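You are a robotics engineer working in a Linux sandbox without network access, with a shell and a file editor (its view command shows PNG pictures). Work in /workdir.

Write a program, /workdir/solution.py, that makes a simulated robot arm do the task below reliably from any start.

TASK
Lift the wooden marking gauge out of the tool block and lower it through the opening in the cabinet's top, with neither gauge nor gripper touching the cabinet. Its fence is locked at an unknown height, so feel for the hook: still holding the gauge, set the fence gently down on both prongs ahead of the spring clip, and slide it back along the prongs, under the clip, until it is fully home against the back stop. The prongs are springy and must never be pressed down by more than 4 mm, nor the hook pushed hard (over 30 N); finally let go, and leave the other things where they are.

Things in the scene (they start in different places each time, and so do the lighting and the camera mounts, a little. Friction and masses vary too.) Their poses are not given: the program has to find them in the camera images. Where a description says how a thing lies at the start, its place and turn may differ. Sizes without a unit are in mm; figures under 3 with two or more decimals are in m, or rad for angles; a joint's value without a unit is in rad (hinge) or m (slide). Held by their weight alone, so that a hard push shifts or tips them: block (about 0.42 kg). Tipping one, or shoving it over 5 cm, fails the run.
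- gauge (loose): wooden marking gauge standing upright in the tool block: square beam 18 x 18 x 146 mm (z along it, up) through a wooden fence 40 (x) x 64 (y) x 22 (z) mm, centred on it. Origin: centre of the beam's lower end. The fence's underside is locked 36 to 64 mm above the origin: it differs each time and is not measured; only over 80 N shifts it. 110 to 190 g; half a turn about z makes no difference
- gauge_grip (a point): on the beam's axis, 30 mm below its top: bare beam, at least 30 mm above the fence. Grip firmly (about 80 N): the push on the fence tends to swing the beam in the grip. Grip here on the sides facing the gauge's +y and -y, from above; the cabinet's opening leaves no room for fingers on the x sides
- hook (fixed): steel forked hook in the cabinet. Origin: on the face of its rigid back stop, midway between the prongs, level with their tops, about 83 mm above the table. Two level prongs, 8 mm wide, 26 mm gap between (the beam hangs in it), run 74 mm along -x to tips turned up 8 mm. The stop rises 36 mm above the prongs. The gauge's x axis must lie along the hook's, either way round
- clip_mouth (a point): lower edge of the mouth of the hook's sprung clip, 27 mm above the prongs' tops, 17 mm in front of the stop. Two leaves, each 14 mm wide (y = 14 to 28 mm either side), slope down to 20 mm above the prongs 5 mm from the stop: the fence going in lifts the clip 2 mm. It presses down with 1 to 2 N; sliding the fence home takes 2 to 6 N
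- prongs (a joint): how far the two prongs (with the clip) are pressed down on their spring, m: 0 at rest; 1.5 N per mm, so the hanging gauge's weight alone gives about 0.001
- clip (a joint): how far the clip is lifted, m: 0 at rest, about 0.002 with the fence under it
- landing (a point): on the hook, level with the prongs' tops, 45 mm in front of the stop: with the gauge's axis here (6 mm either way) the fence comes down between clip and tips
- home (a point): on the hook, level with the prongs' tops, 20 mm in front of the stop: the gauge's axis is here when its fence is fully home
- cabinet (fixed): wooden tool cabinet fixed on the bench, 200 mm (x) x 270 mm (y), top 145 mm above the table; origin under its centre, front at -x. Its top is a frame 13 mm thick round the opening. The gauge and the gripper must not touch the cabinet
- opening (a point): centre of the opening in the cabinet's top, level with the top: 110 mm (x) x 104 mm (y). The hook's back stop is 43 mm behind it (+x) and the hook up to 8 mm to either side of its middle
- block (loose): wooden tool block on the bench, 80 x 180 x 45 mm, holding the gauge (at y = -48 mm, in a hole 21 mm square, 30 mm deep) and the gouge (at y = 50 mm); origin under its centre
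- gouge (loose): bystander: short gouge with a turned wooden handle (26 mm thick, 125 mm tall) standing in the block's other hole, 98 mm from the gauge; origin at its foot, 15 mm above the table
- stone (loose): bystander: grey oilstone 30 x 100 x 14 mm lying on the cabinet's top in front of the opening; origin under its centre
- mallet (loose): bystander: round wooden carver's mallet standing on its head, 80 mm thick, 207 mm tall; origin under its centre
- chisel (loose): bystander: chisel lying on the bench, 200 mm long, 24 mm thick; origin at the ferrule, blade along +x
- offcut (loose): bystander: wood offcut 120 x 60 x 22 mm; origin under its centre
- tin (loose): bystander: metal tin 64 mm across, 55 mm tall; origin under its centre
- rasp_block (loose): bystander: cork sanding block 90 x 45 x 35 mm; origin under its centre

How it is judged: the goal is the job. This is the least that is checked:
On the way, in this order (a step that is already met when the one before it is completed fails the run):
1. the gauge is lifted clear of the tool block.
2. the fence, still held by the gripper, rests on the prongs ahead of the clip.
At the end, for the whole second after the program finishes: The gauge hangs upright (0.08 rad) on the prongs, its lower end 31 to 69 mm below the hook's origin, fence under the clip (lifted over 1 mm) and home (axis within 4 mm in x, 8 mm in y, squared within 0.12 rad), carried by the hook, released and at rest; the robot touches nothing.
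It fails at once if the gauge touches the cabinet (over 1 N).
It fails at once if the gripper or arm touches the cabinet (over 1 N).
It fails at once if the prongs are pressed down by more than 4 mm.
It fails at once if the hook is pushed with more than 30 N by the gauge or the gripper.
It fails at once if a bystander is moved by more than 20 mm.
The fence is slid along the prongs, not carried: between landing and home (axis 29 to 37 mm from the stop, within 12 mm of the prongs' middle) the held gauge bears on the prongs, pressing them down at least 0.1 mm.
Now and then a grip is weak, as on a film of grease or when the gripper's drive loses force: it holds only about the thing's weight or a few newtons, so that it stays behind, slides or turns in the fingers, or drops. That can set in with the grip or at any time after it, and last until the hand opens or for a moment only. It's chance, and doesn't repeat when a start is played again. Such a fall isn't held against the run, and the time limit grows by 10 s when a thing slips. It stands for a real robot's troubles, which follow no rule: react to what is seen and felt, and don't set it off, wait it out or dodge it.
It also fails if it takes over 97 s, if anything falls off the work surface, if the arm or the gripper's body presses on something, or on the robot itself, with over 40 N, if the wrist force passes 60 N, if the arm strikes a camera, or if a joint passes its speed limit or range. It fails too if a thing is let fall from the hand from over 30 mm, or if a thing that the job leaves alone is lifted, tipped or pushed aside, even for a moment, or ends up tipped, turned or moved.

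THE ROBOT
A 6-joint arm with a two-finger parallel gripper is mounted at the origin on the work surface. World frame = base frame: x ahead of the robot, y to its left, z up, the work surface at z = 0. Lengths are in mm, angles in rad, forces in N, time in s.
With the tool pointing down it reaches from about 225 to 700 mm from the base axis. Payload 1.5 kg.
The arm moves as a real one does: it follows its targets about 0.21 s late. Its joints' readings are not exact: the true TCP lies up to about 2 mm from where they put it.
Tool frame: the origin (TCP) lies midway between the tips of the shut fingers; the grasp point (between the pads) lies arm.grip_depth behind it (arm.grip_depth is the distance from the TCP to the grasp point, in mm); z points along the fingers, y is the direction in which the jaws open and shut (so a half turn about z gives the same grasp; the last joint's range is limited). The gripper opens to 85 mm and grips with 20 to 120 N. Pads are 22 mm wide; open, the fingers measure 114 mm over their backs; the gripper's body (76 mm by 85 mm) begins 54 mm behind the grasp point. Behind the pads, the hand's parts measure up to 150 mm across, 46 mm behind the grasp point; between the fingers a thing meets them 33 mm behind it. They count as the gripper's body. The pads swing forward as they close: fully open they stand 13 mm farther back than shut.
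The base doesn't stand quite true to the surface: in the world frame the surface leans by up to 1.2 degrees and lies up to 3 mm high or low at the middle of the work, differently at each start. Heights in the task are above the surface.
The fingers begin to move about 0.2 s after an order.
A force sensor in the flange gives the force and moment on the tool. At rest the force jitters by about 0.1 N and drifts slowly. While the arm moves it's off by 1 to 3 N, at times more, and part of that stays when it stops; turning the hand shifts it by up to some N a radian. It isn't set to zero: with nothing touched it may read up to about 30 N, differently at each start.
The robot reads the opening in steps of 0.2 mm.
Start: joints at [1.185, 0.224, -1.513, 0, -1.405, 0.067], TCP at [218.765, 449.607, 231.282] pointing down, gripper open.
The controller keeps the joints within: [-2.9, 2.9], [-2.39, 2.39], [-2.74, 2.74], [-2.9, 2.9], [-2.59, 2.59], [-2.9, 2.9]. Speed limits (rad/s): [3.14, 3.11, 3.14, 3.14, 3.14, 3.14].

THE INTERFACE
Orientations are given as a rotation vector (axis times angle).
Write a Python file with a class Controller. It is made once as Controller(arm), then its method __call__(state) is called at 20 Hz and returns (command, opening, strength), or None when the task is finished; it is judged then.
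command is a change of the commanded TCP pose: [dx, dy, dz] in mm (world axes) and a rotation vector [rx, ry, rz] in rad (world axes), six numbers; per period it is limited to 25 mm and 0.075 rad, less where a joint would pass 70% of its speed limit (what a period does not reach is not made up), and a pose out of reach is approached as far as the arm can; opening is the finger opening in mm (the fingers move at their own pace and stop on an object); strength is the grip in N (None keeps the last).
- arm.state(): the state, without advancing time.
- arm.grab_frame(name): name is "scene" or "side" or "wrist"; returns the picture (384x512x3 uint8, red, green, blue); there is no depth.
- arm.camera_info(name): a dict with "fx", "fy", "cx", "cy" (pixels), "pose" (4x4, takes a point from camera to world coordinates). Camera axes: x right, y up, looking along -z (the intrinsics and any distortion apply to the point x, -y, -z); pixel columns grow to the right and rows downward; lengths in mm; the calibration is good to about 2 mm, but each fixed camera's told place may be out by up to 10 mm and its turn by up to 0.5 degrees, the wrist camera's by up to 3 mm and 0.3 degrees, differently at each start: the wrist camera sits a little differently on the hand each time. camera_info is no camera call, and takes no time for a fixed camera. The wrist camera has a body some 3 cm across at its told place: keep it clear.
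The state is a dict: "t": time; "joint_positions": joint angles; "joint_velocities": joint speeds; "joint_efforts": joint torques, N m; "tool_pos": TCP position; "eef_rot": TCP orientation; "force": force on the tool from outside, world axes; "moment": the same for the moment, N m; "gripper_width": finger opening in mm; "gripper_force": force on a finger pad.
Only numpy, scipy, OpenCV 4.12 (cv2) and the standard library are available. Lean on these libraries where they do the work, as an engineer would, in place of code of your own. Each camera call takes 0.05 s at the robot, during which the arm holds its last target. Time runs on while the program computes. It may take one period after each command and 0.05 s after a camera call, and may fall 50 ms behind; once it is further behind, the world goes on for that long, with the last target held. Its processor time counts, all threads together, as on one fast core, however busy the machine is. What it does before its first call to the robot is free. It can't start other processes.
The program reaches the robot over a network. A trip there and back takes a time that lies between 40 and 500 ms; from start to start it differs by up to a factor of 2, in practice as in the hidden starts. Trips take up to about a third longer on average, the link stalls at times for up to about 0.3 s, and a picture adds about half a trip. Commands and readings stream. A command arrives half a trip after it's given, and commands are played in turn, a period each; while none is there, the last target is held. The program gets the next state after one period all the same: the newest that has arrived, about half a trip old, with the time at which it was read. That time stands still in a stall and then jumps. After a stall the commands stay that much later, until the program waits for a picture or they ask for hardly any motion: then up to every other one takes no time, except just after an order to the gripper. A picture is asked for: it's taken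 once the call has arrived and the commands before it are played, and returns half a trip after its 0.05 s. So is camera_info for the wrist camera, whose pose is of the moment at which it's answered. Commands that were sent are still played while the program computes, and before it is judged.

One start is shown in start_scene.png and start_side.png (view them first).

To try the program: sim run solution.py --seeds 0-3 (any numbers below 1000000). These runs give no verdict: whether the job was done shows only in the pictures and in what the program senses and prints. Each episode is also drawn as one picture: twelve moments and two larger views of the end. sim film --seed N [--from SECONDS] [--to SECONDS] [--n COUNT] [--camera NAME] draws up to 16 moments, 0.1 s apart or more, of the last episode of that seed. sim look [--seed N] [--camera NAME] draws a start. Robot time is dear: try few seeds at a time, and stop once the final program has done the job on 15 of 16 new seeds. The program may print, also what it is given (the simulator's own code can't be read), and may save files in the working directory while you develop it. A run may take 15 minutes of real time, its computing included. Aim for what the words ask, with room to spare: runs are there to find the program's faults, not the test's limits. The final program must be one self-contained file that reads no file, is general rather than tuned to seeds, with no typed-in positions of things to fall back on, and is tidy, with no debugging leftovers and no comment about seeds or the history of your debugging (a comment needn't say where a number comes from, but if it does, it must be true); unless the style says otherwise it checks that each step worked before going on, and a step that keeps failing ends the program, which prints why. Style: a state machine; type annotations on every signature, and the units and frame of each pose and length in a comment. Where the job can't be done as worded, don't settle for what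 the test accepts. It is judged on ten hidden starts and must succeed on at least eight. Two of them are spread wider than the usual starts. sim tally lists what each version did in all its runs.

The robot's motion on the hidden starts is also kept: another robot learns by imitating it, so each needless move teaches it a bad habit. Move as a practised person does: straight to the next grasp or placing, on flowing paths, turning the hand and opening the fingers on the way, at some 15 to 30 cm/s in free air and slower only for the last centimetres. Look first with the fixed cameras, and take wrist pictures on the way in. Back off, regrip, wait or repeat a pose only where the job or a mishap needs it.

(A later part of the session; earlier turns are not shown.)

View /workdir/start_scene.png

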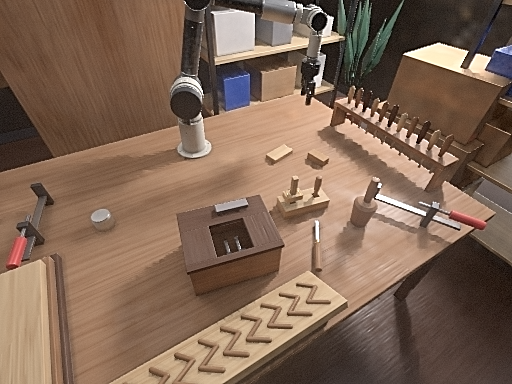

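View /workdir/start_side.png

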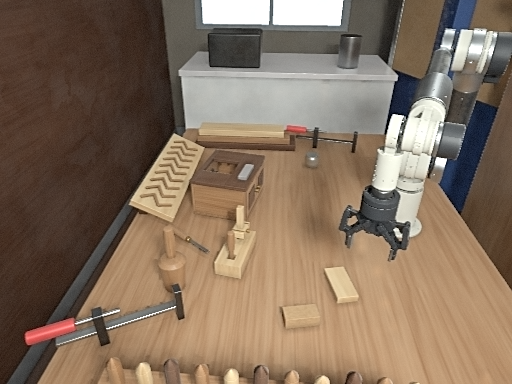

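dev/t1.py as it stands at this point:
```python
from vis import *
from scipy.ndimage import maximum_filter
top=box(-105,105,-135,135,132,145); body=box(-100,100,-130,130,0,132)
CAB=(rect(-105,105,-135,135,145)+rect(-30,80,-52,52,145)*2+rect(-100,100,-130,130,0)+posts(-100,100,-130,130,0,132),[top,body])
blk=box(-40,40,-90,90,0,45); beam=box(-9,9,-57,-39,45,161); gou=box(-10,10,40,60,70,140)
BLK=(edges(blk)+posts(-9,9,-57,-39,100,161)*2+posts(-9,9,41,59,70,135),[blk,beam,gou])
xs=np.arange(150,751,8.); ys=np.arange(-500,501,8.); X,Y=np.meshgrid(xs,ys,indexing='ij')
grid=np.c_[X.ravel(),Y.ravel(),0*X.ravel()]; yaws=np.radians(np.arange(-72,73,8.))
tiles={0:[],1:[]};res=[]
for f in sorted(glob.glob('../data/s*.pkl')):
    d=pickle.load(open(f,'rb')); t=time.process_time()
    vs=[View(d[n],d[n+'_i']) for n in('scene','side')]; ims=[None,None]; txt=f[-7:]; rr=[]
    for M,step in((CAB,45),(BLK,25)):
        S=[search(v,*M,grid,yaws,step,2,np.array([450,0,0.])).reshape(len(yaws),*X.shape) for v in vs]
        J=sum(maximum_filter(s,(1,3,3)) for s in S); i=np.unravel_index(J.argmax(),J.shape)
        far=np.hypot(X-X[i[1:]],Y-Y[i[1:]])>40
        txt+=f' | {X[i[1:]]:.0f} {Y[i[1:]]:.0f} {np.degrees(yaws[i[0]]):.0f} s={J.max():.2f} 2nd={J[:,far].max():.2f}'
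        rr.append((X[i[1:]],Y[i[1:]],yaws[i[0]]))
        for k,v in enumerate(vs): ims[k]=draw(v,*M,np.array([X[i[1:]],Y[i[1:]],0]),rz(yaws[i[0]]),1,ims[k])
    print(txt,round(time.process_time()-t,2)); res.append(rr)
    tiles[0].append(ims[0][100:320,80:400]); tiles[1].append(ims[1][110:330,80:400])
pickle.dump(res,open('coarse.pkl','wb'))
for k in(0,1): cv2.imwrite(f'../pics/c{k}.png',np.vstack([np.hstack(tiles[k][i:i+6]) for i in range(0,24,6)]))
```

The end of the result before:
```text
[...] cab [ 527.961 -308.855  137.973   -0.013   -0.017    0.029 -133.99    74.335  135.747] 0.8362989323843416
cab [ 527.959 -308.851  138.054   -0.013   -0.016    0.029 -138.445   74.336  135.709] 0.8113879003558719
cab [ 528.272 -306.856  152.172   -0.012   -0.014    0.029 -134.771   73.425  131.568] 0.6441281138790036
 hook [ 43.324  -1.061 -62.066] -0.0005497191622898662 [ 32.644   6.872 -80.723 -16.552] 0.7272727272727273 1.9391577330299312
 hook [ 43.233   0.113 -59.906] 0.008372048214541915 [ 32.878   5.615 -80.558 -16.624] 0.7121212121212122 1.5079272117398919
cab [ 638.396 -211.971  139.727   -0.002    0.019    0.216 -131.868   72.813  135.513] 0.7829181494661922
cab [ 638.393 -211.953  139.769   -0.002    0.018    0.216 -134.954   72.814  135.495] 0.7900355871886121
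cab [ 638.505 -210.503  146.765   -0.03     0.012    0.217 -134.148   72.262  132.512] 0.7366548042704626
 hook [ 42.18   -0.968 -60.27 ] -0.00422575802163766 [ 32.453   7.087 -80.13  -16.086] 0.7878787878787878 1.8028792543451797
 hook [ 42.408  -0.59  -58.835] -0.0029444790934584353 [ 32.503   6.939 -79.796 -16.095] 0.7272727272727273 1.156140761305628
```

```bash
cd /workdir; cat > solution.py <<'E'
"""Hang the marking gauge on the sprung hook inside the tool cabinet.

Things are found by fitting edge models to the pictures: roughly with the fixed cameras, then
closely with the wrist camera. The hook and the held gauge are measured in the same picture, so
the camera's mounting error cancels. The prongs and the back stop are found by touch.

Units: mm, rad, N, s; pixels where marked px. A pose is a 4x4 matrix that takes points from a
thing's own frame to the world (robot base) frame, unless its comment names another frame.
"""
from __future__ import annotations

from collections import Counter
from enum import Enum, auto
from itertools import product
from typing import Any, Callable, Generator, Iterable, NamedTuple, Sequence

import cv2
import numpy as np
from scipy.ndimage import maximum_filter
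from scipy.spatial.transform import Rotation

Array = np.ndarray
Command = tuple[Array, float, float]  # TCP step (mm and rad, world), opening (mm), grip (N)

# Gauge frame: origin under the beam, z up the beam. mm.
BEAM_LENGTH = 146.0
BEAM_WIDTH = 18.0
FENCE_HEIGHTS = (36.0, 64.0)  # range of the fence's underside
GRIP_HEIGHT = 119.0  # of the grasp point; keeps the beam's top 6 mm off the palm
# Block frame: origin under its centre. mm.
GAUGE_IN_BLOCK = (0.0, -48.0, 15.0)
# Cabinet frame: origin at the centre of the opening, level with the top. mm.
CABINET_HEIGHT = 145.0
HOOK_IN_CABINET = (43.0, 0.0, -62.0)
# Hook frame: origin on the back stop, level with the prongs' tops. x of the gauge's axis, mm.
LANDING_X = -45.0
HOME_X = -20.0

PERIOD = 0.05  # s
CRUISE = 270.0  # mm/s in free air
SHOULDER_Z = -46.5  # mm, world: centre of the sphere that the downward TCP can reach
ARM_SPAN = 768.0  # mm: that sphere's radius with the elbow still a little bent
VIEW_GAUGE_Z = 200.0  # mm, world: TCP height for the picture of the gauge
CARRY_CLEARANCE = 42.0  # mm from the cabinet's top up to the carried gauge
GRIP_FORCE = 80.0  # N
WIDE_OPENING = 50.0  # mm, over the block
NARROW_OPENING = 34.0  # mm, in the cabinet's opening
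PRONG_STIFFNESS = 1.5  # N/mm
PRESS_DEPTH = 1.6  # mm that the prongs are pressed down while sliding
FEEL_FROM = 7.0  # mm above the prongs as seen, where feeling for them starts
STOP_FORCE = 9.0  # N along the prongs that means the back stop
MAX_VISITS = 4  # times that one phase may be entered
ANGLE_BINS = 12  # edge directions told apart in a picture


# ---------------------------------------------------------------------------------- geometry

def make_pose(place: Sequence[float] = (0, 0, 0), turn: Sequence[float] = (0, 0, 0)) -> Array:
    """Pose from a position (mm) and a rotation vector (rad), both in the parent frame."""
    pose = np.eye(4)
    pose[:3, :3] = Rotation.from_rotvec(np.array(turn, float)).as_matrix()
    pose[:3, 3] = place
    return pose


def transform(pose: Array, points: Array | Sequence[float]) -> Array:
    """Points (mm) taken from the pose's own frame to its parent frame."""
    return np.asarray(points, float) @ pose[:3, :3].T + pose[:3, 3]


def turn_between(start: Array, goal: Array) -> Array:
    """Rotation vector (rad, parent frame) that takes one pose's orientation to another's."""
    return Rotation.from_matrix(goal[:3, :3] @ start[:3, :3].T).as_rotvec()


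def lattice(*axes: Iterable[float]) -> Array:
    """Every combination of the given coordinates, one per row."""
    return np.stack(np.meshgrid(*axes, indexing="ij"), -1).reshape(-1, len(axes)).astype(float)


def around(half: float, step: float) -> Array:
    """Values from -half to +half."""
    return np.arange(-half, half + step / 2, step)


def downward(place: Sequence[float], heading: Array) -> Array:
    """TCP pose at `place` (mm, world), pointing down, its x axis along that of `heading`."""
    yaw = np.arctan2(heading[1, 0], heading[0, 0])
    return make_pose(place, (0, 0, yaw)) @ make_pose(turn=(np.pi, 0, 0))


def within_reach(pose: Array) -> Array:
    """The TCP pose, drawn in level towards the base if the arm would have to straighten."""
    limit = np.sqrt(ARM_SPAN ** 2 - (pose[2, 3] - SHOULDER_Z) ** 2)  # mm from the base axis
    pose = pose.copy()
    pose[:2, 3] *= min(1.0, limit / np.hypot(*pose[:2, 3]))
    return pose


# ------------------------------------------------------------------------------- edge models

class Model(NamedTuple):
    """A thing's shape in its own frame, mm."""
    edges: Array  # (n, 2, 3): ends of straight edges
    solids: Array  # (m, 2, 3): opposite corners of the boxes that can hide them


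def box(x0: float, x1: float, y0: float, y1: float, z0: float, z1: float) -> Array:
    return np.array([[x0, y0, z0], [x1, y1, z1]], float)


def rim(solid: Array, level: int) -> Array:
    """The four lower (level 0) or upper (level 1) edges of a box."""
    ring = np.array([[solid[i, 0], solid[j, 1], solid[level, 2]]
                     for i, j in ((0, 0), (1, 0), (1, 1), (0, 1))])
    return np.stack([ring, np.roll(ring, -1, axis=0)], axis=1)


def uprights(solid: Array) -> Array:
    """The four upright edges of a box."""
    return np.stack([rim(solid, 0)[:, 0], rim(solid, 1)[:, 0]], axis=1)


def outline(solid: Array) -> Array:
    """All twelve edges of a box."""
    return np.vstack([rim(solid, 0), rim(solid, 1), uprights(solid)])


def gauge_model(fence_height: float) -> Model:
    """The gauge, with the two brass strips on its fence."""
    top = fence_height + 22
    fence = box(-20, 20, -32, 32, fence_height, top)
    beam = box(-9, 9, -9, 9, top, BEAM_LENGTH)
    strips = [((-20, y, top), (20, y, top)) for y in (-25, -19, 19, 25)]
    return Model(np.vstack([outline(fence), outline(beam), strips]), np.array([fence, beam]))


def block_model() -> Model:
    """The block, with the gauge's beam and the gouge's handle standing in it."""
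    block = box(-40, 40, -90, 90, 0, 45)
    beam = box(-9, 9, -9, 9, 86, BEAM_LENGTH) + GAUGE_IN_BLOCK
    handle = box(-9, 9, 41, 59, 70, 135)
    edges = np.vstack([outline(block), uprights(beam), rim(beam, 1), uprights(handle)])
    return Model(edges, np.array([block, beam, handle]))


def hook_model() -> Model:
    """The hook from above: back stop, prongs and the clip's leaves."""
    half = [((-64, y, 0), (-20, y, 0)) for y in (13, 21)]
    half += [((-16.6, y, 28), (-6, y, 22)) for y in (14, 28)]
    half += [((-16.6, 14, 28), (-16.6, 28, 28)), ((-80.5, 13, 8), (-80.5, 21, 8))]
    stop = rim(box(0, 6.5, -32.7, 32.7, 0, 36), 1)
    return Model(np.vstack([stop, half, np.multiply(half, (1, -1, 1))]), np.empty((0, 2, 3)))


def cabinet_model() -> Model:
    """The cabinet from afar."""
    top = box(-134.5, 73.5, -135.5, 135.5, -13, 0)
    body = box(-130, 70, -131, 131, -CABINET_HEIGHT, -13)
    opening = rim(box(-55, 55, -52, 52, -13, 0), 1)
    return Model(np.vstack([rim(top, 1), opening, rim(body, 0), uprights(body)]),
                 np.array([top, body]))


def cabinet_top_model(hook_y: float, hook_z: float) -> Model:
    """The cabinet from above, with the hook at the given place (mm, cabinet frame)."""
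    top = box(-134.5, 73.5, -135.5, 135.5, -13, 0)
    opening = box(-55, 55, -52, 52, -13, 0)
    frame = [box(-134.5, -55, -135.5, 135.5, -13, 0), box(55, 73.5, -135.5, 135.5, -13, 0),
             box(-55, 55, -135.5, -52, -13, 0), box(-55, 55, 52, 135.5, -13, 0)]
    hook = hook_model().edges + (HOOK_IN_CABINET[0], hook_y, hook_z)
    return Model(np.vstack([rim(top, 1), rim(opening, 1), rim(opening, 0), hook]), np.array(frame))


def finger_solids(opening: float) -> Array:
    """Boxes round the pads and their links at this opening (mm, tool frame)."""
    inner = opening / 2
    finger = np.array([box(-13, 13, inner - 1, inner + 17, -45, 1),
                       box(-21, 21, inner - 3, 75, -75, -32)])
    return np.vstack([finger, finger * (1, -1, 1)])


def cut(edges: Array, spacing: float) -> Array:
    """The edges cut into pieces about `spacing` mm long; shape (pieces, 3): edge, from, to."""
    counts = np.maximum(1, np.rint(np.linalg.norm(edges[:, 1] - edges[:, 0], axis=1) / spacing))
    return np.array([(i, k / n, (k + 1) / n) for i, n in enumerate(counts) for k in range(int(n))])


def piece_ends(edges: Array, pieces: Array) -> Array:
    """Ends of the pieces, shape (pieces, 2, 3), mm in the edges' frame."""
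    whole = edges[pieces[:, 0].astype(int)]
    return whole[:, :1] + (whole[:, 1:] - whole[:, :1]) * pieces[:, 1:, None]


def in_sight(points: Array, eye: Array, solids: Array) -> Array:
    """Which points no solid hides from the eye (all mm, in one frame)."""
    ray = (eye - points)[:, None] + 1e-9
    low = (solids[:, 0] + 0.2 - points[:, None]) / ray
    high = (solids[:, 1] - 0.2 - points[:, None]) / ray
    enter, leave = np.minimum(low, high).max(2), np.maximum(low, high).min(2)
    return ~((enter < leave) & (leave > 0) & (enter < 1)).any(1)


# ------------------------------------------------------------------------------------ vision

class Fit(NamedTuple):
    pose: Array  # of the model, world
    shape: Array  # the model's own parameters, mm
    quality: float  # share of the visible outline that lies on edges in the picture, 0 to 1


class View:
    """One picture, its camera and its edges."""

    def __init__(self, image: Array, info: dict[str, Any], camera: Array) -> None:
        """`camera` is the camera's pose when the picture was taken."""
        lens = np.array([[info["fx"], 0, -info["cx"]], [0, -info["fy"], -info["cy"]], [0, 0, -1]])
        self.projection = lens @ np.linalg.inv(camera)[:3]  # world mm to homogeneous px
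        self.eye = camera[:3, 3]  # mm, world
        self.hidden = np.zeros(image.shape[:2], np.uint8)  # px covered by something in front
        # Log brightness and log colour ratios make edge strength independent of the lighting.
        red, green, blue = cv2.split(np.log(cv2.GaussianBlur(np.float32(image), (0, 0), 0.8) + 12))
        colour = cv2.merge([(red + green + blue) / 3, 2 * (red - green), 1.5 * (green - blue)])
        self.du = cv2.Sobel(colour, cv2.CV_32F, 1, 0, scale=1 / 8)
        self.dv = cv2.Sobel(colour, cv2.CV_32F, 0, 1, scale=1 / 8)
        self._edge_maps: dict[int, Array] = {}

    def project(self, points: Array) -> Array:
        """Pixels of points given in mm, world."""
        rays = points @ self.projection[:, :3].T + self.projection[:, 3]
        return rays[..., :2] / rays[..., 2:]

    def hide(self, pose: Array, solids: Array) -> None:
        """Leave out of later fits whatever these boxes (mm, frame `pose`) cover."""
        for solid in solids:
            corners = self.project(transform(pose, list(product(*solid.T))))
            cv2.fillConvexPoly(self.hidden, cv2.convexHull(np.int32(np.rint(corners))), 1)

    def edge_maps(self, slack: int) -> Array:
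        """For each edge direction, how clear an edge lies within `slack` px of each pixel."""
        if slack not in self._edge_maps:
            uu, uv, vv = (np.einsum("ijk,ijk->ij", a, b) for a, b in
                          ((self.du, self.du), (self.du, self.dv), (self.dv, self.dv)))
            disc = cv2.getStructuringElement(cv2.MORPH_ELLIPSE, (2 * slack + 1,) * 2)
            maps = np.empty((ANGLE_BINS, *uu.shape), np.float32)
            for k in range(ANGLE_BINS):
                c, s = float(np.cos(np.pi * k / ANGLE_BINS)), float(np.sin(np.pi * k / ANGLE_BINS))
                along = np.abs(uu * (c * c) + uv * (2 * c * s) + vv * (s * s))
                edge = np.maximum(np.sqrt(np.abs(uu + vv - along)) - 1.5 * np.sqrt(along), 0)
                maps[k] = cv2.GaussianBlur(cv2.dilate(edge / (edge + 0.03), disc), (0, 0),
                                           0.5 * slack + 0.3)
            maps -= maps.mean(0) / 2
            maps[:, [0, -1]] = maps[:, :, [0, -1]] = 0
            self._edge_maps[slack] = maps
        return self._edge_maps[slack]

    def scores(self, model: Model, poses: Sequence[Array], shifts: Array, spacing: float,
               slack: int) -> Array:
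        """Edge support for the model at each pose moved by each shift (mm, world)."""
        maps = self.edge_maps(slack)
        _, height, width = maps.shape
        ends = piece_ends(model.edges, cut(model.edges, spacing))
        points, axes = ends.mean(1), np.abs(ends[:, 1] - ends[:, 0]).argmax(1)
        lens, offset = self.projection[:, :3], self.projection[:, 3]
        result = np.empty((len(poses), len(shifts)), np.float32)
        for k, pose in enumerate(poses):
            eye = transform(np.linalg.inv(pose), self.eye - shifts.mean(0))  # mm, model frame
            seen = in_sight(points, eye, model.solids)
            origin = np.float32((pose[:3, 3] + shifts) @ lens.T + offset).T.copy()
            basis = np.float32(lens @ pose[:3, :3])
            heading = np.arctan2(basis[1, :, None] - basis[2, :, None] * origin[1] / origin[2],
                                 basis[0, :, None] - basis[2, :, None] * origin[0] / origin[2])
            bins = np.rint(heading * (ANGLE_BINS / np.pi)).astype(np.int32) % ANGLE_BINS
            rays = (basis @ np.float32(points[seen].T))[:, :, None] + origin[:, None]
            u = np.clip(rays[0] / rays[2] + 0.5, 0, width - 1).astype(np.int32)
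            v = np.clip(rays[1] / rays[2] + 0.5, 0, height - 1).astype(np.int32)
            result[k] = maps.ravel()[(bins[axes[seen]] * height + v) * width + u].mean(0)
        return result

    def search(self, model: Model, poses: Sequence[Array], shifts: Array, spacing: float,
               slack: int) -> Array:
        """The best supported of the poses and shifts (mm, world), as one pose."""
        scores = self.scores(model, poses, shifts, spacing, slack)
        k, j = np.unravel_index(scores.argmax(), scores.shape)
        return make_pose(shifts[j]) @ poses[k]

    def nearest_edges(self, middle: Array, span: Array, normal: Array,
                      reach: float) -> tuple[Array, Array]:
        """Offset (px) along the normal from each piece of outline to an edge, and its clarity."""
        offsets = around(np.ceil(2 * reach) + 1, 0.5)
        grid = (middle[:, None, None] + normal[:, None, None] * offsets[:, None, None]
                + span[:, None, None] * around(0.4, 0.2)[:, None])
        grid = np.float32(grid).reshape(len(middle), -1, 2)
        slope = (cv2.remap(self.du, grid, None, cv2.INTER_LINEAR) * normal[:, 0, None, None]
                 + cv2.remap(self.dv, grid, None, cv2.INTER_LINEAR) * normal[:, 1, None, None])
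        profile = np.linalg.norm(slope.reshape(len(middle), len(offsets), -1, 3).mean(2), axis=2)
        left, centre, right = profile[:, :-2], profile[:, 1:-1], profile[:, 2:]
        peaks = centre * ((centre >= left) & (centre > right))
        pick = (np.sqrt(peaks) * np.exp(-0.5 * (offsets[1:-1] / reach) ** 2)).argmax(1)
        at = np.arange(len(middle)), pick
        vertex = (left[at] - right[at]) / (left[at] - 2 * centre[at] + right[at] - 1e-9) / 2
        return offsets[pick + 1] + 0.5 * np.clip(vertex, -0.5, 0.5), peaks[at] / (peaks[at] + 0.02)

    def refine(self, build: Callable[..., Model], pose: Array, shape: Sequence[float],
               spread: Sequence[float], reaches: Sequence[float] = (3, 2, 1.5, 1, 1)) -> Fit:
        """Fit the model `build(*shape)` to the picture's edges, starting from `pose`.

        `spread` is how far the start may be out: shift (mm) and turn (rad) in the model's
        frame, then the shape's parameters (mm). `reaches` are the search widths (px) in turn.
        """
        model = build(*shape)
        pieces = cut(model.edges, 6.0)
        ends = piece_ends(model.edges, pieces)
        modes = np.array([piece_ends(build(*(shape + unit)).edges, pieces) - ends
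                          for unit in np.eye(len(shape))]).reshape(len(shape), *ends.shape)
        seen = in_sight(ends.mean(1), transform(np.linalg.inv(pose), self.eye), model.solids)
        ends, modes = ends[seen], modes[:, seen]

        def pixels(change: Array) -> Array:
            moved = pose @ make_pose(change[:3], change[3:6])
            return self.project(transform(moved, ends + np.tensordot(change[6:], modes, 1)))

        spread = np.array(spread, float)
        change, quality = np.zeros(len(spread)), 0.0
        for reach in reaches:
            now = pixels(change)
            middle, span = now.mean(1), now[:, 1] - now[:, 0]
            length = np.linalg.norm(span, axis=1)
            use = (length > 1.5) & ((middle > 4) & (middle + 5 < self.hidden.shape[::-1])).all(1)
            use[use] = self.hidden[middle[use, 1].astype(int), middle[use, 0].astype(int)] == 0
            if use.sum() < 12:
                return Fit(pose, np.array(shape), 0.0)
            normal = span[use, ::-1] * (-1, 1) / length[use, None]
            offset, clarity = self.nearest_edges(middle[use], span[use], normal, reach)
            jacobian = np.array([((pixels(change + nudge) - now)[use].mean(1) * normal).sum(1)
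                                 for nudge in np.diag(spread / 1000)]).T * 1000
            step = np.zeros(len(spread))
            for _ in range(5):
                weight = 4 * clarity / (1 + (2 * (offset - jacobian @ step) / reach) ** 2) ** 2
                step = np.linalg.solve((jacobian.T * weight) @ jacobian + np.eye(len(spread)),
                                       (jacobian.T * weight) @ offset - change / spread)
            change += step * spread
            quality = np.mean(clarity * np.exp(-((offset - jacobian @ step) / 0.9) ** 2))
        return Fit(pose @ make_pose(change[:3], change[3:6]), shape + change[6:], float(quality))


def best(fits: Iterable[Fit]) -> Fit:
    fits = list(fits)
    return fits[int(np.argmax([fit.quality for fit in fits]))]


def yawed(pose: Array, half: float, step: float) -> list[Array]:
    """The pose turned about its own z axis by angles up to `half` rad either way."""
    return [pose @ make_pose(turn=(0, 0, yaw)) for yaw in around(half, step)]


def find_on_bench(views: Sequence[View], model: Model, height: float, spacing: float) -> Fit:
    """Rough pose of an upright thing whose origin is `height` mm up, anywhere within reach."""
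    xs, ys = np.arange(150.0, 780.0, 8.0), around(560.0, 8.0)  # mm, world
    poses = yawed(make_pose((0, 0, height)), 1.26, 0.14)
    shifts = lattice(xs, ys, [0])
    each = [view.scores(model, poses, shifts, spacing, 2).reshape(-1, len(xs), len(ys))
            for view in views]
    # The cameras' told poses disagree by a cell or so: let each pick its best cell nearby.
    joint = sum(maximum_filter(scores, (1, 3, 3)) + 0.1 * scores for scores in each)
    k, i, j = np.unravel_index(joint.argmax(), joint.shape)
    return Fit(make_pose((xs[i], ys[j], 0)) @ poses[k], np.empty(0), joint.max() / len(views))


def find_gauge_in_block(view: View, block: Array) -> tuple[Fit, Fit]:
    """Block and gauge in a wrist picture, given the block's rough pose."""
    shifts = lattice(around(30, 2), around(30, 2), [0])
    start = view.search(block_model(), yawed(block, 0.2, 0.025), shifts, 12, 2)
    block_fit = best(view.refine(block_model, start @ make_pose((0, 0, rise)), [],
                                 (10, 10, 8, 0.012, 0.012, 0.05), (4, 3, 2, 1.5, 1, 1))
                     for rise in (-6, 0, 6))
    seated = block_fit.pose @ make_pose(GAUGE_IN_BLOCK)
    return block_fit, best(view.refine(gauge_model, seated, [height],
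                                       (0.8, 0.8, 0.5, 0.01, 0.01, 0.04, 3), (2, 1.5, 1, 1))
                           for height in np.linspace(*FENCE_HEIGHTS, 9))


def find_held_gauge(view: View, expected: Array, fence_height: float) -> Fit:
    """The gauge between the fingers, where it may have slid or swung from the expected pose."""
    model = gauge_model(fence_height)
    pivot = np.array([0, 0, GRIP_HEIGHT])  # mm, gauge frame
    swung = [expected @ make_pose(pivot, (0, swing, 0)) @ make_pose(-pivot)
             for swing in around(0.6, 0.04)]
    across = lattice(around(2, 2), around(4, 1), around(2, 2)) @ expected[:3, :3].T
    slid = lattice(around(6, 2), around(4, 1), np.arange(-40, 9, 2)) @ expected[:3, :3].T
    starts = (view.search(model, [expected], across, 6, 1), view.search(model, swung, slid, 8, 1))
    kept, moved = (view.refine(gauge_model, start, [fence_height],
                               (3, 3, 4, 0.004, swing, 0.01, 0.5))
                   for start, swing in zip(starts, (0.01, 0.06)))
    return moved if moved.quality > kept.quality + 0.04 else kept


def find_hook(view: View, cabinet: Array) -> tuple[Fit, Fit]:
    """Cabinet and hook in a wrist picture, given the cabinet's rough pose."""
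    shifts = lattice(around(30, 1.5), around(36, 1.5), [0])
    rough = yawed(cabinet @ make_pose(HOOK_IN_CABINET), 0.18, 0.03)
    hook = view.search(hook_model(), rough, shifts, 6, 1)
    hook = view.refine(hook_model, hook, [], (5, 5, 0.1, 0.001, 0.001, 0.05), (2, 1.5, 1)).pose
    sight = (hook[:3, 3] - view.eye) / (view.eye[2] - hook[2, 3])  # per mm farther down
    fits = []
    for drop in around(9, 3):
        centred = make_pose(sight * drop) @ hook @ make_pose(np.negative(HOOK_IN_CABINET))
        top = Model(cabinet_top_model(0, 0).edges[:12], cabinet_top_model(0, 0).solids)
        aside = lattice([0], around(10, 1), [0]) @ hook[:3, :3].T
        start = view.search(top, yawed(centred, 0.02, 0.01), aside, 10, 1)
        hook_y = transform(np.linalg.inv(start), centred[:3, 3])[1]
        fits.append(view.refine(cabinet_top_model, start, [hook_y, HOOK_IN_CABINET[2]],
                                (5, 5, 5, 0.012, 0.012, 0.03, 2, 1), (2.5, 1.5, 1, 1)))
    fit = best(fits)
    hook = fit.pose @ make_pose((HOOK_IN_CABINET[0], *fit.shape))
    return fit, view.refine(hook_model, hook, [], (1, 1, 0.1, 0.001, 0.001, 0.003), (1, 1))


def find_hanging_gauge(view: View, hook: Array, fence_height: float) -> Fit:
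    """The gauge resting somewhere on the prongs."""
    resting = hook @ make_pose((LANDING_X, 0, -1 - fence_height))
    shifts = lattice(around(28, 1), around(7, 1), [0]) @ hook[:3, :3].T
    start = view.search(gauge_model(fence_height), yawed(resting, 0.3, 0.03), shifts, 6, 1)
    return view.refine(gauge_model, start, [fence_height], (3, 3, 0.7, 0.008, 0.008, 0.05, 0.5))


# ------------------------------------------------------------------------------------ motion

def progress(distance: float, speed: float, ramp: float) -> Array:
    """Share of a move made in each period: `speed` (mm/s) at most, eased over `ramp` s."""
    cruise = np.ones(max(1, int(np.ceil(distance / speed / PERIOD))))
    shares = np.convolve(cruise, np.hanning(round(ramp / PERIOD) + 2)[1:-1])
    return shares / shares.sum()


def leg(shift: Array, turn: Array | Sequence[float], speed: float, ramp: float) -> Array:
    """Steps per period of a straight move by `shift` (mm, world) and `turn` (rad, world)."""
    distance = max(np.linalg.norm(shift), 250 * np.linalg.norm(turn))  # mm, a turn as an arc
    return np.outer(progress(distance, speed, ramp), np.r_[shift, turn])


def blend(first: Array, second: Array, delay: int) -> Array:
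    """Two moves flowing into one, the second starting `delay` periods after the first."""
    delay = max(delay, 0)
    steps = np.zeros((max(len(first), delay + len(second)), 6))
    steps[:len(first)] += first
    steps[delay:delay + len(second)] += second
    return steps


# ----------------------------------------------------------------------------- state machine

class Phase(Enum):
    SURVEY = auto()  # find block and cabinet with the fixed cameras
    APPROACH = auto()  # go over the gauge and measure it
    GRASP = auto()  # go down and grip the beam
    CARRY = auto()  # lift the gauge out and bring it over the opening
    SIGHT = auto()  # measure the hook and the gauge in the hand
    LOWER = auto()  # lower the gauge until the fence is just over the prongs
    FEEL = auto()  # set the fence down on the prongs
    SLIDE = auto()  # slide it to the back stop
    RELEASE = auto()  # let go, withdraw and check that the gauge is home
    REGRIP = auto()  # take hold again of a gauge that rests on the prongs
    DONE = auto()


Steps = Generator[Command, None, None]
Outcome = Generator[Command, None, bool]
Transition = Generator[Command, None, Phase]


class Failure(Exception):
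    """The job can't go on; the message says why."""


class Controller:
    """Each phase is a generator that yields one command a period and returns the next phase."""

    def __init__(self, arm: Any) -> None:
        cv2.setNumThreads(1)
        self.arm = arm
        self.state: dict[str, Any] = {}
        self.opening = WIDE_OPENING  # mm, as ordered
        self.target = np.eye(4)  # commanded TCP pose
        self.wrist_info: dict[str, Any] = {}
        self.camera_in_tool = np.eye(4)  # wrist camera's pose, tool frame
        self.block = np.eye(4)  # poses, world, as last measured
        self.gauge = np.eye(4)
        self.cabinet = np.eye(4)
        self.hook = np.eye(4)
        self.gauge_in_tool = np.eye(4)  # held gauge's pose, tool frame
        self.fence_height = float(np.mean(FENCE_HEIGHTS))  # mm, gauge frame
        self.free_force = np.zeros(3)  # N, world: the reading with the prongs unloaded
        self.commands = self.run()

    def __call__(self, state: dict[str, Any]) -> Command | None:
        self.state = state
        return next(self.commands, None)

    def run(self) -> Steps:
        handlers = {Phase.SURVEY: self.survey, Phase.APPROACH: self.approach,
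                    Phase.GRASP: self.grasp, Phase.CARRY: self.carry, Phase.SIGHT: self.sight,
                    Phase.LOWER: self.lower, Phase.FEEL: self.feel, Phase.SLIDE: self.slide,
                    Phase.RELEASE: self.release, Phase.REGRIP: self.regrip}
        visits: Counter[Phase] = Counter()
        phase = Phase.SURVEY
        try:
            while phase is not Phase.DONE:
                visits[phase] += 1
                if visits[phase] > MAX_VISITS:
                    raise Failure(f"this step was tried {MAX_VISITS} times without success")
                phase = yield from handlers[phase]()
            print("Done: the gauge hangs at home on the hook.")
        except Failure as failure:
            print(f"Stopped in {phase.name}: {failure}.")

    # Sensing

    def tool(self) -> Array:
        """The TCP's pose as last read."""
        return make_pose(self.state["tool_pos"], self.state["eef_rot"])

    def holding(self) -> bool:
        return abs(self.state["gripper_width"] - BEAM_WIDTH) < 5

    def fence_on_hook(self, tool: Array) -> Array:
        """Centre of the held fence's underside (mm, hook frame) with the TCP at `tool`."""
        gauge_in_hook = np.linalg.inv(self.hook) @ tool @ self.gauge_in_tool
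        return transform(gauge_in_hook, (0, 0, self.fence_height))

    def load(self) -> Array:
        """Contact force on the tool (N, hook frame)."""
        return (self.state["force"] - self.free_force) @ self.hook[:3, :3]

    def fixed_view(self, name: str) -> View:
        info = self.arm.camera_info(name)
        return View(self.arm.grab_frame(name), info, info["pose"])

    def wrist_view(self) -> Generator[Command, None, View]:
        """Take a wrist picture as the arm comes to rest."""
        yield from self.hold(0.35)
        image = self.arm.grab_frame("wrist")
        self.state = self.arm.state()
        view = View(image, self.wrist_info, self.tool() @ self.camera_in_tool)
        view.hide(self.tool(), finger_solids(self.state["gripper_width"]))
        return view

    # Moving

    def go(self, pose: Array) -> Command:
        """The command that puts the commanded TCP at `pose`."""
        pose = within_reach(pose)
        step = np.r_[pose[:3, 3] - self.target[:3, 3], turn_between(self.target, pose)]
        self.target = pose
        return step, self.opening, GRIP_FORCE

    def hold(self, seconds: float) -> Steps:
        for _ in range(round(seconds / PERIOD)):
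            yield self.go(self.target)

    def follow(self, steps: Array, mishap: Callable[[], bool] | None = None) -> Outcome:
        """Play the steps (mm and rad, world); False if `mishap` cut them short."""
        pose = self.target
        for step in steps:
            if mishap is not None and mishap():
                return False
            pose = make_pose(pose[:3, 3] + step[:3], step[3:]) @ make_pose(-pose[:3, 3]) @ pose
            yield self.go(pose)
        return True

    def split(self, goal: Array) -> tuple[Array, Array, Array]:
        """The way to a TCP pose: level shift, shift along the tool's axis (mm), turn (rad)."""
        shift = goal[:3, 3] - self.target[:3, 3]
        along = goal[:3, 2] * shift[2] / goal[2, 2]
        return shift - along, along, turn_between(self.target, goal)

    def grip_pose(self) -> Array:
        """TCP pose for gripping the gauge where it was last measured."""
        return self.gauge @ make_pose((0, 0, GRIP_HEIGHT - self.arm.grip_depth), (np.pi, 0, 0))

    def reach_for_gauge(self) -> Outcome:
        """Line up with the beam while coming down round it; False if the hand meets something."""
        across, down, turn = self.split(self.grip_pose())
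        line_up = leg(across, turn, 100, 0.35)
        steps = blend(line_up, leg(down, (0, 0, 0), 130, 0.6), len(line_up) - 8)
        free = self.state["force"][2]

        def bumped() -> bool:
            return self.state["force"][2] - free > 10

        return (yield from self.follow(steps, bumped))

    def close_fingers(self) -> Outcome:
        """Grip; True once the fingers press firmly on something as wide as the beam."""
        self.opening = 0.0
        for _ in range(round(2.5 / PERIOD)):
            yield self.go(self.target)
            if self.holding() and self.state["gripper_force"] > 0.7 * GRIP_FORCE:
                self.gauge_in_tool = np.linalg.inv(self.tool()) @ self.gauge
                return True
        return False

    def open_fingers(self, opening: float) -> Steps:
        """Open to `opening` mm and wait until the pads are off the beam."""
        self.opening = opening
        for _ in range(round(3.0 / PERIOD)):
            yield self.go(self.target)
            if self.state["gripper_width"] > BEAM_WIDTH + 6:
                return
        raise Failure("the fingers do not open")

    def dropped(self) -> bool:
        return not self.holding()

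    # Phases

    def survey(self) -> Transition:
        self.wrist_info = self.arm.camera_info("wrist")
        self.target = self.tool()
        self.camera_in_tool = np.linalg.inv(self.target) @ self.wrist_info["pose"]
        views = [self.fixed_view("scene"), self.fixed_view("side")]
        cabinet = find_on_bench(views, cabinet_model(), CABINET_HEIGHT, 35)
        block = find_on_bench(views, block_model(), 0, 22)
        yield self.go(self.target)
        if min(cabinet.quality, block.quality) < 0.35:
            print("The fixed cameras do not show both cabinet and block.")
            return Phase.SURVEY
        self.cabinet, self.block = cabinet.pose, block.pose
        return Phase.APPROACH

    def approach(self) -> Transition:
        self.opening = WIDE_OPENING
        x, y, _ = transform(self.block, GAUGE_IN_BLOCK)
        across, down, turn = self.split(downward((x, y, VIEW_GAUGE_Z), self.block))
        travel, height = leg(across, turn, CRUISE, 0.55), leg(down, (0, 0, 0), 200, 0.6)
        if down[2] < 0:
            yield from self.follow(blend(travel, height, len(travel) - len(height)))
        else:
            yield from self.follow(blend(height, travel, len(height) - 5))
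        view = yield from self.wrist_view()
        block, gauge = find_gauge_in_block(view, self.block)
        if block.quality > 0.25:
            self.block = block.pose
        if min(block.quality, gauge.quality) < 0.25:
            print("The wrist camera does not show the gauge standing in the block.")
            return Phase.APPROACH
        self.gauge, self.fence_height = gauge.pose, gauge.shape[0]
        return Phase.GRASP

    def grasp(self) -> Transition:
        if (yield from self.reach_for_gauge()) and (yield from self.close_fingers()):
            return Phase.CARRY
        print("No firm grip on the beam.")
        yield from self.open_fingers(WIDE_OPENING)
        return Phase.APPROACH

    def carry(self) -> Transition:
        hang = GRIP_HEIGHT - self.arm.grip_depth  # mm from the TCP down to the beam's end
        over = transform(self.cabinet, (-15, 0, CARRY_CLEARANCE + hang))
        across, up, turn = self.split(within_reach(downward(over, self.cabinet)))
        lift = leg(up, (0, 0, 0), 220, 0.55)
        steps = blend(lift, leg(across, turn, CRUISE, 0.55), round(0.62 * len(lift)))
        if (yield from self.follow(steps, self.dropped)):
            return Phase.SIGHT
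        print("The gauge slipped out of the fingers.")
        return Phase.APPROACH

    def sight(self) -> Transition:
        view = yield from self.wrist_view()
        tool = self.tool()
        gauge = find_held_gauge(view, tool @ self.gauge_in_tool, self.fence_height)
        view.hide(gauge.pose, gauge_model(self.fence_height).solids)
        cabinet, hook = find_hook(view, self.cabinet)
        if min(gauge.quality, cabinet.quality, hook.quality) < 0.25:
            print("The wrist camera does not show both hook and gauge.")
            return Phase.SIGHT
        self.cabinet, self.hook = cabinet.pose, hook.pose
        self.gauge_in_tool = np.linalg.inv(tool) @ gauge.pose
        self.state = self.arm.state()
        self.target = self.tool()
        self.free_force = self.state["force"]
        return Phase.LOWER

    def lower(self) -> Transition:
        gauge = self.hook @ make_pose((LANDING_X, 0, FEEL_FROM - self.fence_height))
        across, down, turn = self.split(gauge @ np.linalg.inv(self.gauge_in_tool))
        line_up = leg(across, turn, 100, 0.45)
        steps = blend(line_up, leg(down, (0, 0, 0), 140, 0.9), len(line_up) - 11)

        def mishap() -> bool:
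            return self.dropped() or self.load()[2] > 5

        if (yield from self.follow(steps, mishap)):
            return Phase.FEEL
        raise Failure("the gauge met something on the way down")

    def feel(self) -> Transition:
        """Keep the target as far below the hand as the prongs still have to give.

        However late the readings are, the prongs are then never pressed much beyond PRESS_DEPTH.
        """
        up = self.hook[:3, 2]
        heights: list[float] = []  # of the fence, mm, hook frame
        forces: list[Array] = []  # N, world
        for _ in range(round(15 / PERIOD)):
            if self.dropped():
                return Phase.REGRIP
            heights.append(self.fence_on_hook(self.tool())[2])
            forces.append(self.state["force"])
            rise = np.array(heights) - heights[-1]
            clear = (rise > PRESS_DEPTH + 0.8) & (rise < PRESS_DEPTH + 5)
            if clear.any():
                self.free_force = np.mean(np.array(forces)[clear], axis=0)
            depth = (np.mean(forces[-4:], axis=0) - self.free_force) @ up / PRONG_STIFFNESS
            if len(heights) > 8 and rise[-8] < 0.35 and depth > 0.7 * PRESS_DEPTH:
                return Phase.SLIDE
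            if heights[-1] < -10:
                break
            wanted = np.mean(heights[-4:]) + max(depth, 0) - PRESS_DEPTH
            step = np.clip(wanted - self.fence_on_hook(self.target)[2], -0.25, 0.25)
            if heights[-1] > FEEL_FROM + 0.5:
                step = 0
            yield self.go(make_pose(up * step) @ self.target)
        raise Failure("the prongs were not felt where they were seen")

    def slide(self) -> Transition:
        """Push along the prongs at the depth found, slowly at both ends, up to the stop."""
        ahead, up = self.hook[:3, 0], self.hook[:3, 2]
        loads: list[Array] = []  # N, hook frame
        for k in range(round(15 / PERIOD)):
            if self.dropped():
                break
            loads.append(self.load())
            felt = np.mean(loads[-2:], axis=0)
            sent, reached = self.fence_on_hook(self.target)[0], self.fence_on_hook(self.tool())[0]
            if -felt[0] > STOP_FORCE:
                yield self.go(make_pose(ahead * (reached - sent)) @ self.target)
                return Phase.RELEASE
            if reached > HOME_X + 5:
                break
            speed = min(1.5 + 12 * (k * PERIOD) ** 2, 12, max(2.5, 2.5 * (HOME_X - 1.5 - sent)))
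            if sent > max(HOME_X - 1, reached + 2):
                speed = 0
            yield self.go(make_pose(ahead * speed * PERIOD) @ self.target)
        print("The gauge slipped in the fingers before the stop was felt.")
        return Phase.REGRIP

    def release(self) -> Transition:
        yield from self.open_fingers(NARROW_OPENING)
        yield from self.follow(leg(self.hook[:3, 2] * 70, (0, 0, 0), 160, 0.5))
        view = yield from self.wrist_view()
        gauge = find_hanging_gauge(view, self.hook, self.fence_height)
        x, y, _ = transform(np.linalg.inv(self.hook) @ gauge.pose, (0, 0, self.fence_height))
        if gauge.quality > 0.25 and abs(x - HOME_X) < 3:
            return Phase.DONE
        raise Failure("not home")

    def regrip(self) -> Transition:
        yield from self.open_fingers(NARROW_OPENING)
        view = yield from self.wrist_view()
        gauge = find_hanging_gauge(view, self.hook, self.fence_height)
        raise Failure("regrip")
E
cat > dev/tail.py <<'E'


import pickle, time, os
np.set_printoptions(precision=3,suppress=True,linewidth=200)
_C=Controller; _L={'log':[],'views':[],'fits':[],'ph':[]}
_vi=View.__init__
def _init(s,image,info,camera):
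    _vi(s,image,info,camera); _L['views'].append((image,info,camera,_L['c'].state))
View.__init__=_init
def _wrap(n):
    f=globals()[n]
    def g(*a):
        t=time.process_time(); r=f(*a); rs=r if not isinstance(r,Fit) else (r,)
        _L['fits'].append((n,len(_L['views'])-1,[x for x in a if isinstance(x,(np.ndarray,float))],[tuple(x) for x in rs]))
        print(' ',n[5:],'%.2fs'%(time.process_time()-t),*['%s %s %s q=%.2f |'%(x.pose[:3,3].round(1),Rotation.from_matrix(x.pose[:3,:3]).as_rotvec(),x.shape.round(1),x.quality) for x in rs]); return r
    globals()[n]=g
for _n in [k for k in list(globals()) if k.startswith('find_')]: _wrap(_n)
class Controller(_C):
    def __init__(s,arm):
        _L['c']=s
        for p in Phase:
            n=p.name.lower()
            if hasattr(s,n):
                def mk(f,n):
                    def g():
                        _L['ph'].append((n,round(s.state['t'],1),len(_L['log']))); return f()
                    return g
                setattr(s,n,mk(getattr(s,n),n))
        super().__init__(arm); s.fn='/workdir/runs/%d.pkl'%(time.time_ns()//1000)
    def save(s): pickle.dump({k:v for k,v in _L.items() if k!='c'},open(s.fn,'wb'))
    def __call__(s,st):
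        r=super().__call__(st)
        _L['log'].append(dict(st=st,target=s.target,hook=s.hook,git=s.gauge_in_tool,h=s.fence_height,f=s.fence_on_hook(s.tool()),fc=s.fence_on_hook(s.target),load=s.load(),op=s.opening))
        if len(_L['log'])==1: print(s.fn)
        if r is None: print(' '.join('%s@%s'%p[:2] for p in _L['ph']))
        if r is None or len(_L['log'])%10==0: s.save()
        return r
E
cat > dev/go.sh <<'E'
cd /workdir; mkdir -p runs; cat solution.py ${2:-/dev/null} dev/tail.py > dev/dbg.py; sim run dev/dbg.py --seeds $1 | grep -v "drawn, picture"
E
cat > dev/t7.py <<'E'
import sys; sys.path.insert(0,'/workdir')
from solution import *; import pickle,glob,time
np.set_printoptions(precision=3,suppress=True,linewidth=200)
sh=lambda x:'%s %s %s q=%.2f |'%(x.pose[:3,3].round(1),Rotation.from_matrix(x.pose[:3,:3]).as_rotvec(),x.shape.round(1),x.quality)
co=pickle.load(open('coarse.pkl','rb'))
for f,c in zip(sorted(glob.glob('../data/*')),co):
    d=pickle.load(open(f,'rb')); t=time.time(); vs=[View(d[n],d[n+'_i'],d[n+'_i']['pose']) for n in('scene','side')]
    a=find_on_bench(vs,cabinet_model(),145,35); b=find_on_bench(vs,block_model(),0,22)
    print((a.pose[:2,3]-c[0][:2]),(b.pose[:2,3]-c[1][:2]),round(a.quality,2),round(b.quality,2),round(time.time()-t,2))
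for f in sorted(glob.glob('../d1/*')):
    d=pickle.load(open(f,'rb')); (c,ca),(b,ba)=d['co']
    def V(k):
        n,im,i,st,st2,_=d['pics'][k]; v=View(im,i,i['pose']); v.hide(make_pose(st2['tool_pos'],st2['eef_rot']),finger_solids(st2['gripper_width'])); return v
    for k in(3,4):
        t=time.time(); print(*map(sh,find_gauge_in_block(V(k),make_pose(b,(0,0,ba)))),time.time()-t)
    t=time.time();print(*map(sh,find_hook(V(5),make_pose(c,(0,0,ca))@make_pose((30,0,145)))),time.time()-t)
E
cd dev; OMP_NUM_THREADS=1 python3 t7.py
```

```text
[32. -4.] [8. 4.] 0.61 0.55 0.36
[40. -4.] [8. 4.] 0.58 0.59 0.35
[32.  4.] [ 8. -4.] 0.6 0.61 0.3
[32. -4.] [8. 4.] 0.57 0.58 0.34
[32. 12.] [0. 4.] 0.57 0.55 0.35
[32.  4.] [8. 4.] 0.6 0.57 0.36
[ 32. -12.] [8. 4.] 0.62 0.58 0.37
[24. 12.] [ 0. -4.] 0.6 0.52 0.36
[32. -4.] [8. 4.] 0.59 0.59 0.34
[32.  4.] [8. 4.] 0.55 0.52 0.35
[32. -4.] [ 0. 12.] 0.58 0.58 0.34
[ 32. -12.] [ 0. -4.] 0.62 0.57 0.36
[32. 12.] [0. 4.] 0.63 0.53 0.36
[40.  4.] [0. 4.] 0.62 0.56 0.36
[32.  4.] [ 0. 12.] 0.61 0.53 0.37
[ 24. -12.] [8. 4.] 0.61 0.55 0.37
[32.  4.] [8. 4.] 0.6 0.56 0.37
[32.  4.] [0. 4.] 0.6 0.57 0.4
[ 32. -12.] [ 0. -4.] 0.58 0.54 0.42
[40. 12.] [8. 4.] 0.61 0.54 0.39
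[ 24. -12.] [0. 4.] 0.6 0.59 0.38
[ 32. -12.] [8. 4.] 0.62 0.56 0.35
[32. 12.] [8. 4.] 0.58 0.55 0.38
[32.  4.] [8. 4.] 0.58 0.59 0.36
[496.4 127.6  -1.1] [0.008 0.001 0.124] [] q=0.53 | [502.3  79.3  13.6] [0.006 0.002 0.129] [52.2] q=0.55 | 0.1192624568939209
[491.7 132.3  -0.4] [ 0.002 -0.005  0.138] [] q=0.49 | [498.1  83.5  14.7] [-0.009 -0.003  0.155] [48.9] q=0.52 | 0.11575531959533691
[ 434.8 -176.7  139.7] [-0.002 -0.004 -0.221] [  2.8 -62.4] q=0.60 | [ 477.5 -183.5   77.4] [-0.002 -0.004 -0.221] [] q=0.63 | 0.117767333984375
[616.4 119.5   3.5] [ 0.003  0.007 -0.45 ] [] q=0.51 | [595.1  74.9  18.3] [-0.004  0.008 -0.443] [41.2] q=0.48 | 0.11067676544189453
[609.9 125.6   3.4] [ 0.018  0.004 -0.43 ] [] q=0.61 | [590.   81.5  17.6] [ 0.017  0.004 -0.43 ] [40.5] q=0.56 | 0.11441326141357422
[ 471.9 -149.   144.1] [ 0.001 -0.008 -0.25 ] [  6.3 -62.1] q=0.66 | [ 515.6 -153.5   82.3] [ 0.001 -0.008 -0.249] [] q=0.68 | 0.12358546257019043
[370.3 312.8  -3.4] [0.005 0.01  0.046] [] q=0.51 | [373.5 264.6  11.4] [0.004 0.006 0.053] [52.7] q=0.47 | 0.11502385139465332
[372.1 316.   -3.1] [ 0.009 -0.022  0.065] [] q=0.51 | [375.2 268.   11.7] [ 0.011 -0.019  0.074] [64.3] q=0.51 | 0.12207889556884766
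[ 528.7 -308.8  138.6] [-0.014 -0.009  0.029] [ -1.  -61.8] q=0.66 | [ 572.2 -309.4   77.2] [-0.014 -0.009  0.029] [] q=0.67 | 0.12291574478149414
[575.9 145.6  -2.6] [0.003 0.022 0.237] [] q=0.60 | [587.2  99.   12.2] [0.004 0.024 0.231] [43.9] q=0.57 | 0.1153097152709961
[570.  150.1  -2.4] [0.004 0.02  0.249] [] q=0.60 | [582.  103.8  12.4] [0.007 0.022 0.245] [44.8] q=0.56 | 0.11806440353393555
[ 638.2 -212.1  139.6] [0.002 0.016 0.214] [ -0.8 -61.2] q=0.64 | [ 679.  -203.8   77.8] [0.002 0.016 0.213] [] q=0.66 | 0.1096811294555664
```

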